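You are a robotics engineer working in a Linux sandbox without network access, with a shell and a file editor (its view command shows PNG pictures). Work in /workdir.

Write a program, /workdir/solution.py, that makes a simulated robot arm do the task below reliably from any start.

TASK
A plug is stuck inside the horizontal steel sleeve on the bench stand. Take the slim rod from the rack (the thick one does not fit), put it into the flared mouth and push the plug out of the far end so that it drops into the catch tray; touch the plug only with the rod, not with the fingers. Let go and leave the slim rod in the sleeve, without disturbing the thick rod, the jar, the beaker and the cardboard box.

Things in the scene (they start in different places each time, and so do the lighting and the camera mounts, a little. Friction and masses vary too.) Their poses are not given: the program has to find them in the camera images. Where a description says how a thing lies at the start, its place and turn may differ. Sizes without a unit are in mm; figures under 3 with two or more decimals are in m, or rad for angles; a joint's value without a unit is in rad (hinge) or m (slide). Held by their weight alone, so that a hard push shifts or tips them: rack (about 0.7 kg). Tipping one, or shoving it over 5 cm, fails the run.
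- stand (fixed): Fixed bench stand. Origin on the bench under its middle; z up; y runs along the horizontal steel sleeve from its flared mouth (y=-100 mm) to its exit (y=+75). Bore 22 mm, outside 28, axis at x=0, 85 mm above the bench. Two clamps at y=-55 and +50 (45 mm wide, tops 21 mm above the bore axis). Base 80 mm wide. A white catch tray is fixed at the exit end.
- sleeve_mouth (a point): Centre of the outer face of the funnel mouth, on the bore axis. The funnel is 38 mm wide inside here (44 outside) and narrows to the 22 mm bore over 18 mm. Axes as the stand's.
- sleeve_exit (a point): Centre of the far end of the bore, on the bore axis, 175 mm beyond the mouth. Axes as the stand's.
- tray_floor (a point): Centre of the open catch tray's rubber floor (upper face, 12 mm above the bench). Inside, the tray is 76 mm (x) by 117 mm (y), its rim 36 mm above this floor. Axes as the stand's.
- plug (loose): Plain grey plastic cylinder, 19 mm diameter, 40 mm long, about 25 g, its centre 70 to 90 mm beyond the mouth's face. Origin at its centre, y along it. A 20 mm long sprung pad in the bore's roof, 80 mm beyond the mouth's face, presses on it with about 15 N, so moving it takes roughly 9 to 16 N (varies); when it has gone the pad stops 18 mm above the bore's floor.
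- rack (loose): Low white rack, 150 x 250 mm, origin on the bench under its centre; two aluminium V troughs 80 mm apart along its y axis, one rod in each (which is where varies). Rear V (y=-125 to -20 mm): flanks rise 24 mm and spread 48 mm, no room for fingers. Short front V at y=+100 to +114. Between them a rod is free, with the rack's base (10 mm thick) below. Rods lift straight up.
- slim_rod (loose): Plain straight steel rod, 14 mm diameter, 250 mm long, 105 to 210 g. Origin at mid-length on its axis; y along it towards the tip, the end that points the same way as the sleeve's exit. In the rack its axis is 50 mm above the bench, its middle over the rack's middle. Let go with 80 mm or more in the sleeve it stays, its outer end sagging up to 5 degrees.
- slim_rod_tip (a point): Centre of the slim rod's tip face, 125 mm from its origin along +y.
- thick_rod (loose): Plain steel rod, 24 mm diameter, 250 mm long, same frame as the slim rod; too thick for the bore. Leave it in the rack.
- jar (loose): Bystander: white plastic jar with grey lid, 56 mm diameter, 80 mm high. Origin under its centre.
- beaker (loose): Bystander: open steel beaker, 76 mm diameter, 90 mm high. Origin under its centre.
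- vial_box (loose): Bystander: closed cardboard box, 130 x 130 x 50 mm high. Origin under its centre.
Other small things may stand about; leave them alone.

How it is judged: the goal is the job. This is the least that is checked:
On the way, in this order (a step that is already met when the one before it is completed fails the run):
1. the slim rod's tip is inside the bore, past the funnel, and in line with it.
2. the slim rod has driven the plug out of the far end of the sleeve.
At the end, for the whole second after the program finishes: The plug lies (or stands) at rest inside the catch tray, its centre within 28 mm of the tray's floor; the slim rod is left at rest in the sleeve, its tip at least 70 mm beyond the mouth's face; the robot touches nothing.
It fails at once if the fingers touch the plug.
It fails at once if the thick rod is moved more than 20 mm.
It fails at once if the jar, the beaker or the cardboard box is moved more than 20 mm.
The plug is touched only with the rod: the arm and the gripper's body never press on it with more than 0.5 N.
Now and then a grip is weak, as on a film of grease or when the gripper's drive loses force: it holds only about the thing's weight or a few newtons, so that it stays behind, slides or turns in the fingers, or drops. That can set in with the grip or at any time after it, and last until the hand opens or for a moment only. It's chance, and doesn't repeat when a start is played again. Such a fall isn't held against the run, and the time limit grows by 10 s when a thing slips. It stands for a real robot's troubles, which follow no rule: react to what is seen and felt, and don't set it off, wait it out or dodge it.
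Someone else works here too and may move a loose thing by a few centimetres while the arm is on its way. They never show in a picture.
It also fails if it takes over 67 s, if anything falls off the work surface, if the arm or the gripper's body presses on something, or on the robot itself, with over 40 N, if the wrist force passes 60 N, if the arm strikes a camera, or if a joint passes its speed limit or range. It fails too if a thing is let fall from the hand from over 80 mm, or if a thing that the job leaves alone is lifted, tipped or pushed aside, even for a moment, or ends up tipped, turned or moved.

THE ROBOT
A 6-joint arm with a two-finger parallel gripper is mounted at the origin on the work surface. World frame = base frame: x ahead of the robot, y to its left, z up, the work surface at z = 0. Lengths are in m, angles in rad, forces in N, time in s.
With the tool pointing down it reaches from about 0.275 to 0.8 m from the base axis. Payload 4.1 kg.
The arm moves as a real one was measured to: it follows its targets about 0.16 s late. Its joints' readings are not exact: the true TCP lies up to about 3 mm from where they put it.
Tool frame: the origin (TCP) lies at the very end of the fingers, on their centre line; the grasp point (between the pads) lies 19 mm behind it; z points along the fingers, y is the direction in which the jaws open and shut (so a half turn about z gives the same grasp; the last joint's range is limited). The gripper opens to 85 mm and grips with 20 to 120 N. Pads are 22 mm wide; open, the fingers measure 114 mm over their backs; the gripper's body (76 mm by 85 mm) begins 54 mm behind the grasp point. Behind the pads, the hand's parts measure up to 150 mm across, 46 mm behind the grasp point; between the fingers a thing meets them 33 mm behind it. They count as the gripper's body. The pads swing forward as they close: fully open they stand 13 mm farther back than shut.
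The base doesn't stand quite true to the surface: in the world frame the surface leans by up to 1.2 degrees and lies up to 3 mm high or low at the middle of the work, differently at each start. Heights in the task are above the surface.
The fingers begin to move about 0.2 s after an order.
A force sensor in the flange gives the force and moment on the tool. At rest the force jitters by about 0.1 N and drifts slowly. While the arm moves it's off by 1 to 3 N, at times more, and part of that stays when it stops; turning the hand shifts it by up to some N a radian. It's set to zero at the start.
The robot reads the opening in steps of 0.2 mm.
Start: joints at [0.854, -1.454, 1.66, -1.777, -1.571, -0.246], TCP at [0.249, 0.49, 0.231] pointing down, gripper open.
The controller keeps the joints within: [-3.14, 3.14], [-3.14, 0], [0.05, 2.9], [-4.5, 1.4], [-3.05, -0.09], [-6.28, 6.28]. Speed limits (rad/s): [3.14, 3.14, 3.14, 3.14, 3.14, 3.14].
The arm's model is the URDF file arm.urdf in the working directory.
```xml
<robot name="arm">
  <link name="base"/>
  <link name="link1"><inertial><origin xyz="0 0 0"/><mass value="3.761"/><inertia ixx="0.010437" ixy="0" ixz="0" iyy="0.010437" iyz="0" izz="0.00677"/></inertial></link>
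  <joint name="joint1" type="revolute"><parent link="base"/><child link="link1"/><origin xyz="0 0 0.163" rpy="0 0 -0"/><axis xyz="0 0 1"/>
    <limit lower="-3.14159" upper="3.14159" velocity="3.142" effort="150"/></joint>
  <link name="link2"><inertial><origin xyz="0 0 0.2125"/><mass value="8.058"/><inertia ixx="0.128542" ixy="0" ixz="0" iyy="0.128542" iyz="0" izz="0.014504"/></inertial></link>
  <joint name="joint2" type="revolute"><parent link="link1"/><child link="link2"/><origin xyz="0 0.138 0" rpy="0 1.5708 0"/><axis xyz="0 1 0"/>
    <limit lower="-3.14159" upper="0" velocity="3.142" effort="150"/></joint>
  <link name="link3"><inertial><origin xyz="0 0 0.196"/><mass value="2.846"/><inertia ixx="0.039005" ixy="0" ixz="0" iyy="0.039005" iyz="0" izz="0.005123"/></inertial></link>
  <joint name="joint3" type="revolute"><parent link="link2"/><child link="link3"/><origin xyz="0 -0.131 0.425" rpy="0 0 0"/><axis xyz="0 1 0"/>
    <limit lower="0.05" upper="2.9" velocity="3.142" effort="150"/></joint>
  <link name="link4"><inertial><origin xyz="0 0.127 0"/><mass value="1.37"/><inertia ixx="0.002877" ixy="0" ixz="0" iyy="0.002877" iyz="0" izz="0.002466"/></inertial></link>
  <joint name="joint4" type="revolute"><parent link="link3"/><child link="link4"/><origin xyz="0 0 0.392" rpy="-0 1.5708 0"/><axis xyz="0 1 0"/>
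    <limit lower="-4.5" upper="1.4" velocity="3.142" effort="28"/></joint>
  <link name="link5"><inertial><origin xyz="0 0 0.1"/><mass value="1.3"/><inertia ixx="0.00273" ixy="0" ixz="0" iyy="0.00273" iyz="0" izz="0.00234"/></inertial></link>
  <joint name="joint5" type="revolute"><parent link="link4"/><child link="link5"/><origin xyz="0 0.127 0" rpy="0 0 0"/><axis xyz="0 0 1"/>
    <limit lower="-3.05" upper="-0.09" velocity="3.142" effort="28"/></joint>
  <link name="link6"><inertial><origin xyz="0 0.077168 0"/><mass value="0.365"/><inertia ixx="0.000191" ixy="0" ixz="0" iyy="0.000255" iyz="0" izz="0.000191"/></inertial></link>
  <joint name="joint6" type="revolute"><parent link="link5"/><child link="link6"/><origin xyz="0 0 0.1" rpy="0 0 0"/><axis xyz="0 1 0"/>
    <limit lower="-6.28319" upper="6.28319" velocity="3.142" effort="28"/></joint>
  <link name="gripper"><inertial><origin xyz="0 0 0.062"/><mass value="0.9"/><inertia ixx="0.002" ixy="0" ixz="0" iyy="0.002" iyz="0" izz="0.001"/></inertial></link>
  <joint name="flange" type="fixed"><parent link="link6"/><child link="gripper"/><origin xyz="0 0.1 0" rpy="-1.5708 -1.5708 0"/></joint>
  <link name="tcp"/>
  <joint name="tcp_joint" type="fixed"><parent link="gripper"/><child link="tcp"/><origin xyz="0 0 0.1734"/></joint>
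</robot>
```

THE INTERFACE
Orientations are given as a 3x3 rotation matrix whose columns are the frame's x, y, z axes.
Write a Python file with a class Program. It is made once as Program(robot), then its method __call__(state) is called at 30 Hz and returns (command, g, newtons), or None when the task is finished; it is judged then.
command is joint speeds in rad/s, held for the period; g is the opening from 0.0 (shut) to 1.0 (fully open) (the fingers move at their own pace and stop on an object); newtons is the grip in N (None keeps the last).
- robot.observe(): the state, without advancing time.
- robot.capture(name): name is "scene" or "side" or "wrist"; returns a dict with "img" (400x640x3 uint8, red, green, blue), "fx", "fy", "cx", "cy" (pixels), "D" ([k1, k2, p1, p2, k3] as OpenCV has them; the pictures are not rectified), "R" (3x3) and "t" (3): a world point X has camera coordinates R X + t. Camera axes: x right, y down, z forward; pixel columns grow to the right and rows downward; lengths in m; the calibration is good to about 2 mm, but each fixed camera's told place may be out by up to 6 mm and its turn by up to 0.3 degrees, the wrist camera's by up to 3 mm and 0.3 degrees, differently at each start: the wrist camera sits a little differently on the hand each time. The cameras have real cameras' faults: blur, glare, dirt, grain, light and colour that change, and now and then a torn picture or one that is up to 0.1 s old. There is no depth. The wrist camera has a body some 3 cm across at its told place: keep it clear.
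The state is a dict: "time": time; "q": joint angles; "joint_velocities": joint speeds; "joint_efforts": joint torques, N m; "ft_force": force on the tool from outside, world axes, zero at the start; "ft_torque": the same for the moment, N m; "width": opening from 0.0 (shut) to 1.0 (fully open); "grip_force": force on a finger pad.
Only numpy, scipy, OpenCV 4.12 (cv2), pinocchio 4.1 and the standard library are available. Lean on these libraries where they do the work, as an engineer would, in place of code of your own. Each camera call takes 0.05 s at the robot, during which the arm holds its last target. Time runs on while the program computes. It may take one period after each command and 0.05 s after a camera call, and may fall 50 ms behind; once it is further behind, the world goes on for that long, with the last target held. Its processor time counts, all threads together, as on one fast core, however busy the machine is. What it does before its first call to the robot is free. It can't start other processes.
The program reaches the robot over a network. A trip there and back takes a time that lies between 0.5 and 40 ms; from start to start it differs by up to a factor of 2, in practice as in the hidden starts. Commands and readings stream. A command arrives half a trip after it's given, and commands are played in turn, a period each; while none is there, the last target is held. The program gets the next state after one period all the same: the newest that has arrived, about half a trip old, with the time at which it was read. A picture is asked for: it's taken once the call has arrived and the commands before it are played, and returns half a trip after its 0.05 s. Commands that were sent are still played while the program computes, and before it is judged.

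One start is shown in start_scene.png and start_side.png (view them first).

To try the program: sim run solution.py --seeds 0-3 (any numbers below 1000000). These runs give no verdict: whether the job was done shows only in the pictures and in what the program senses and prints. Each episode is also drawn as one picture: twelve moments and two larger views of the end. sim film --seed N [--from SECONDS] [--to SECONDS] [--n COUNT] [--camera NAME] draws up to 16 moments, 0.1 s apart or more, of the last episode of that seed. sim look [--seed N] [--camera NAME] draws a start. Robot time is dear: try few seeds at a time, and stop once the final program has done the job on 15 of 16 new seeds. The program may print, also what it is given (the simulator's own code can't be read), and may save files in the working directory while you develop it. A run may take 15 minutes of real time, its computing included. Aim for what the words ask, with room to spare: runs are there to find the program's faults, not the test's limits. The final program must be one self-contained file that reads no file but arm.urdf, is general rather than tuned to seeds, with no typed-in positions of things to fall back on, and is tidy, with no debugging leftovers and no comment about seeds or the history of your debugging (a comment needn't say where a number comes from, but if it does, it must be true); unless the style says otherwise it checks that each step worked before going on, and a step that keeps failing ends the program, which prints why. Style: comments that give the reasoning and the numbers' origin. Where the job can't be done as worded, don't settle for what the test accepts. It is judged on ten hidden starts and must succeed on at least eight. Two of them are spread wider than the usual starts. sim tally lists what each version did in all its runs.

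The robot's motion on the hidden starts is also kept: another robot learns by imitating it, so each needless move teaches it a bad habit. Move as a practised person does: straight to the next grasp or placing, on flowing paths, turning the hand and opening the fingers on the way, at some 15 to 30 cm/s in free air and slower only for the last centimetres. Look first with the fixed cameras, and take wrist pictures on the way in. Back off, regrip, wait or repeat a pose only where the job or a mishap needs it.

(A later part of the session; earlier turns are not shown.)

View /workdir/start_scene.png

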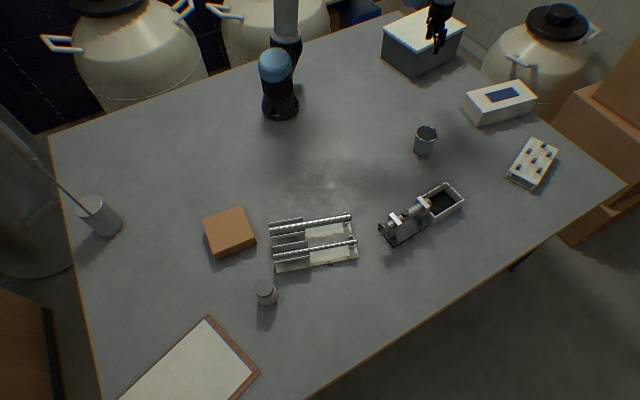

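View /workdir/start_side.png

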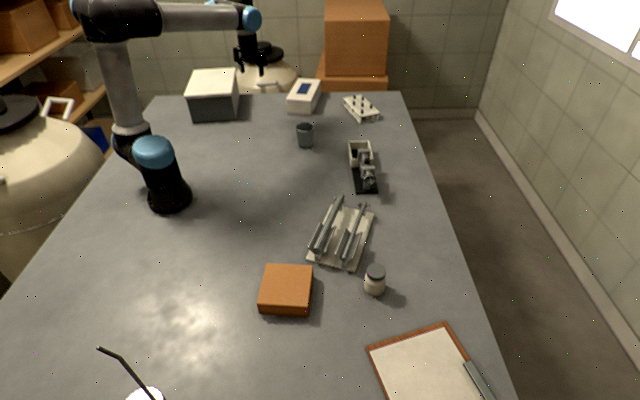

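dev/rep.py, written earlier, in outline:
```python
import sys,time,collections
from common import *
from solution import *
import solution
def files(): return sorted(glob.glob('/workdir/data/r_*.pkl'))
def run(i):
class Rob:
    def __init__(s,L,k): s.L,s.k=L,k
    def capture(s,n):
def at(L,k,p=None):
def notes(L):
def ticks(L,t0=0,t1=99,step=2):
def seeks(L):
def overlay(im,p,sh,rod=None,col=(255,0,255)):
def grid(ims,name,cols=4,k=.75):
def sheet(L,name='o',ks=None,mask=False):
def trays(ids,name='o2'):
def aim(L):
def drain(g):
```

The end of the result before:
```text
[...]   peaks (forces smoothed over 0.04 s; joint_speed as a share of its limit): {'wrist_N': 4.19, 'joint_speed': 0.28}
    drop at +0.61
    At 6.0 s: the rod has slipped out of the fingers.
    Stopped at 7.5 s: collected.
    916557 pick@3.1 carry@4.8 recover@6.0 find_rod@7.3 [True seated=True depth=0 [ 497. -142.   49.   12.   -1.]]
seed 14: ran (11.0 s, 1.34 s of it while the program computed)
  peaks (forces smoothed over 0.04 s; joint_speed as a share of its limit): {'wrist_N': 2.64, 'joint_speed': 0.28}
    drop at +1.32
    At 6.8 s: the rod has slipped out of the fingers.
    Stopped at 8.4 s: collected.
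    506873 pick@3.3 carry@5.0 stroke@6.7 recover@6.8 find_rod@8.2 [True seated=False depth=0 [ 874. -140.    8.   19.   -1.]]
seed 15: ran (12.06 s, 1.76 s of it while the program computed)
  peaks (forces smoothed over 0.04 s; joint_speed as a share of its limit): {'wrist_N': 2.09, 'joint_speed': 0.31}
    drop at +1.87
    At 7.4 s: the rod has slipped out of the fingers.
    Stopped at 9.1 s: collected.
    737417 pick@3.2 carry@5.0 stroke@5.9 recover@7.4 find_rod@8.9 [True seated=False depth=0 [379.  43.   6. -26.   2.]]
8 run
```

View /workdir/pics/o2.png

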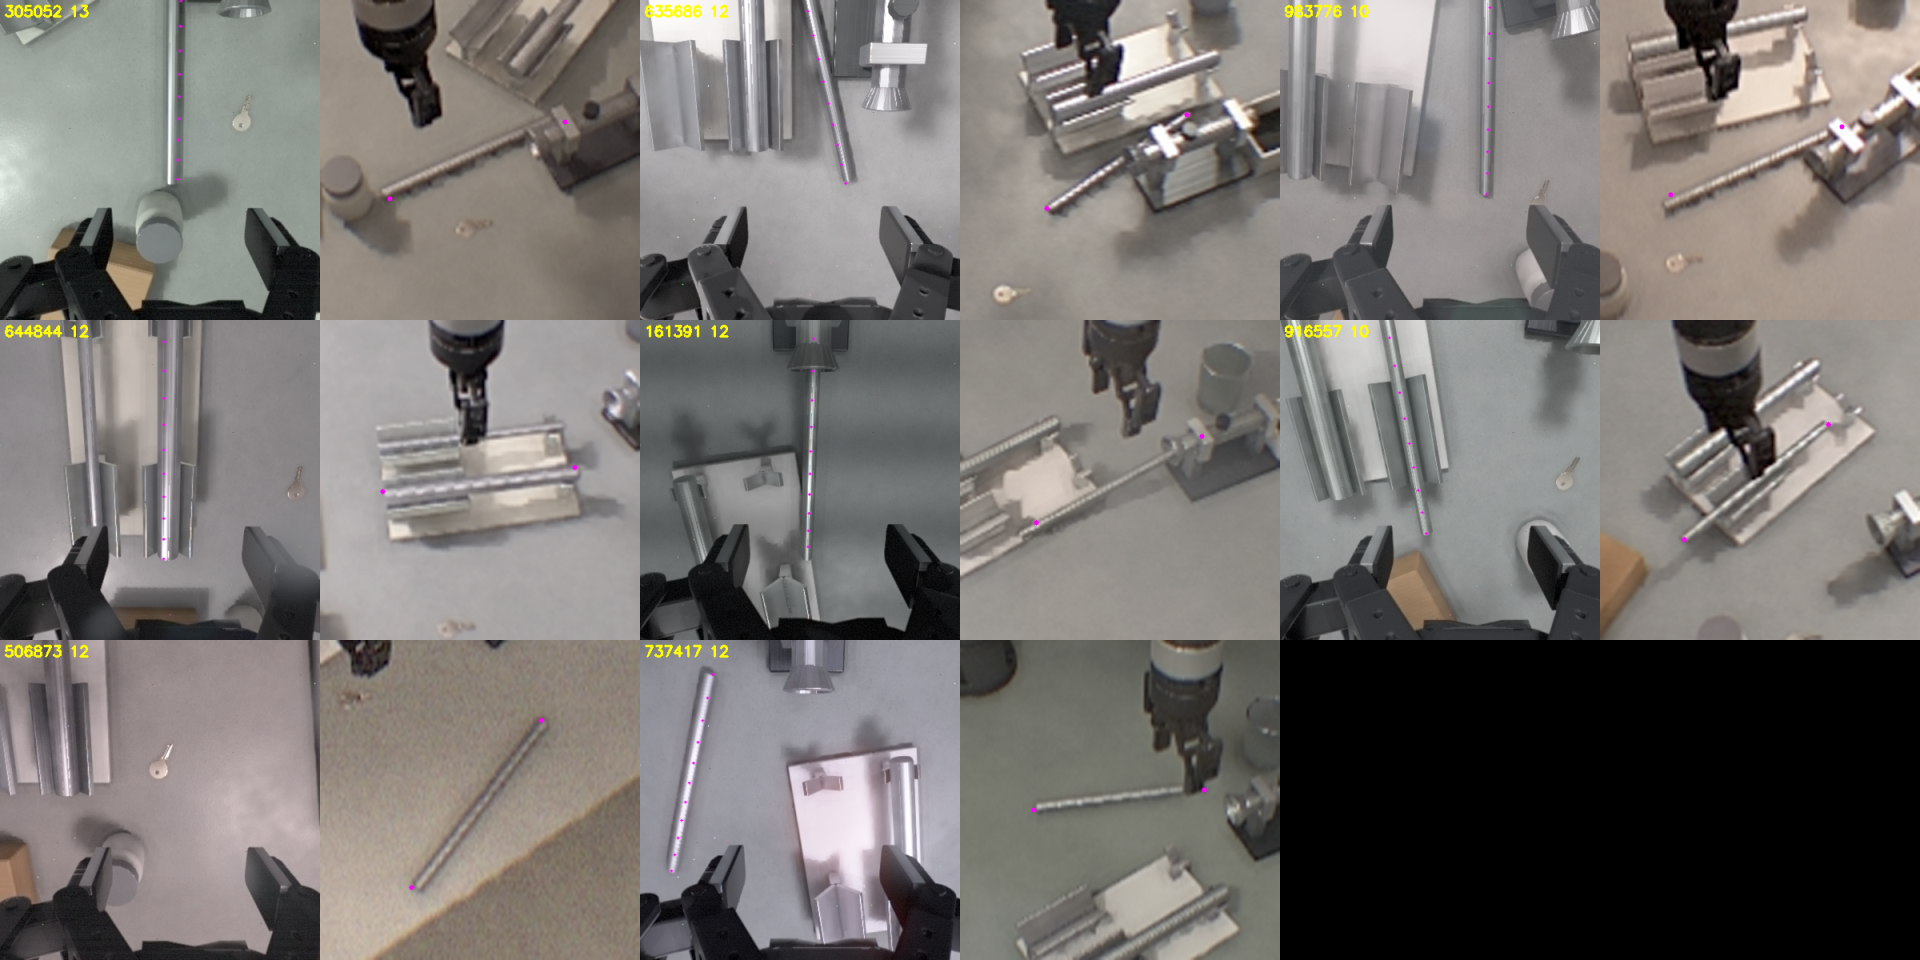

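```bash
cd /workdir/dev; python3 -c "
from rep import *
L=run('644844');notes(L);print([s['side'] for s in L['snaps']]);sheet(L)"
```

View /workdir/pics/o.png

```text
0 0.00 pads 36 36 bench [0. 0. 0.] stand [0. 0. 0. 0.] rack [0. 0. 0. 0.] cam [ 0.5 -0.4 -0.1]
1 0.00 stand 127 131 bench [-0.2 -0.1  0. ] stand [-11.4 199.5  -0.    5.5] rack [0. 0. 0. 0.] cam [ 0.5 -0.4 -0.1]
2 0.00 stand 104 140 bench [-0.5 -0.1  0. ] stand [-12.7 199.1  -0.    5.5] rack [ 0.  0.  0. -0.] cam [ 0.5 -0.4 -0.1]
2 0.00 stand 104 140 bench [-0.5 -0.1  0. ] stand [-13.5 198.7  -0.1   5.4] rack [ 0. -0.  0. -0.] cam [ 0.5 -0.4 -0.1]
1 0.00 rack 130 139 bench [-0.5 -0.2  0. ] stand [-12.9 199.   -0.    5.5] rack [-27.7 -87.6  -0.  -19.1] cam [ 0.5 -0.4 -0.1]
2 0.00 rack 146 162 bench [-0.5 -0.1 -0. ] stand [-12.7 198.9  -0.    5.5] rack [-28.3 -87.3   0.  -19.2] cam [ 0.5 -0.4 -0.1]
3 0.87 stand 50 70 bench [-2.2 -0.4  0.3] stand [-12.6 205.1  -0.1   5.6] rack [-28.  -84.7   0.  -19. ] cam [ 0.5 -0.4 -0.1]
3 0.87 stand 49 70 bench [-1.7 -0.3  0.3] stand [-12.2 206.   -0.7   6. ] rack [-28.2 -86.1   0.  -19. ] cam [ 0.5 -0.4 -0.1]
4 1.32 stand 69 99 bench [-2.5 -0.4  0.3] stand [-13.1 205.9  -0.1   5.4] rack [-28.2 -84.4   0.  -19. ] cam [ 0.5 -0.4 -0.1]
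4 1.32 stand 72 97 bench [-1.5 -0.4  0.5] stand [-16.9 207.6   0.7   4.3] rack [-28.5 -84.4   0.  -19. ] cam [ 0.5 -0.4 -0. ]
5 1.74 stand 55 92 bench [-2.8 -0.4  0.2] stand [-13.9 205.9  -0.1   5.1] rack [-28.6 -84.3   0.  -19. ] cam [ 0.5 -0.4 -0.1]
5 1.74 stand 63 93 bench [-1.9 -0.4  0.5] stand [-16.9 206.8   1.1   4.1] rack [-28.5 -84.2   0.  -19. ] cam [ 0.4 -0.4 -0.1]
6 2.19 stand 38 65 bench [-2.1 -0.4  0.6] stand [-16.5 206.7   1.    4.2] rack [-28.6 -84.2   0.  -19. ] cam [ 0.4 -0.4 -0. ]
6 2.19 stand 39 65 bench [-2.1 -0.4  0.6] stand [-16.3 206.5   0.9   4.3] rack [-28.6 -84.2   0.  -19. ] cam [ 0.4 -0.4 -0.1]
7 2.64 rack 40 61 bench [-3.9 -0.1  0.6] stand [-16.4 207.1   1.5   4.4] rack [-31.2 -80.3  -0.2 -19.4] cam [ 0.3 -0.3 -0.1]
7 2.76 rack 37 92 bench [-3.8 -0.2  0.6] stand [-16.5 206.8   1.8   4.3] rack [-15.  -28.7   0.  -18.8] cam [ 0.5 -0.4 -0.2]
7 2.79 rack 56 74 bench [-0.2 -0.7  0.5] stand [-16.4 206.4   0.3   4.2] rack [-31.2 -79.   -0.  -19.5] cam [ 0.2 -0.5  0.1]
8 3.09 rack 70 118 bench [-1.5 -0.5  0.5] stand [-16.3 206.8   0.9   4.2] rack [-31.3 -79.   -0.1 -19.5] cam [ 0.3 -0.3 -0. ]
8 3.21 rack 68 104 bench [-0.5 -0.6  0.4] stand [-16.3 206.5   0.6   4.2] rack [-31.1 -79.1  -0.  -19.5] cam [ 0.2 -0.4  0.1]
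9 3.54 rack 67 126 bench [-1.8 -0.4  0.5] stand [-16.4 207.    0.9   4.3] rack [-30.6 -79.2  -0.1 -19.5] cam [ 0.3 -0.3 -0.1]
10 3.99 rack 72 115 bench [-2.  -0.4  0.5] stand [-16.4 207.1   1.    4.3] rack [-30.7 -78.9  -0.2 -19.6] cam [ 0.3 -0.2 -0.1]
11 4.44 rack 42 72 bench [-1.6 -0.5  0.5] stand [-16.5 206.8   1.    4.2] rack [-31.7 -78.7   0.1 -19.6] cam [ 0.4 -0.3 -0.1]
11 4.56 rack 45 86 bench [-1.5 -0.5  0.4] stand [-16.3 206.8   1.    4.3] rack [-37.7 -93.9   0.  -19.8] cam [ 0.2 -0.3 -0. ]
13 7.29 stand 116 131 bench [-1.5 -0.5  0.5] stand [-16.3 206.6   0.7   4.3] rack [-31.7 -78.7   0.1 -19.6] cam [ 0.4 -0.3 -0. ]
14 7.29 stand 51 138 bench [-1.5 -0.5  0.5] stand [-16.4 206.7   1.    4.2] rack [-31.7 -78.7   0.1 -19.6] cam [ 0.4 -0.3 -0. ]
12 7.29 rack 90 138 bench [-2.  -0.4  0.5] stand [-16.7 206.9   1.1   4.3] rack [-31.1 -78.8  -0.2 -19.6] cam [ 0.6 -0.3 -0.1]
[1, 1, 1, -1, -1, -1, -1, -1, 1, 1, 1, 1, 1, 1, 1]
```

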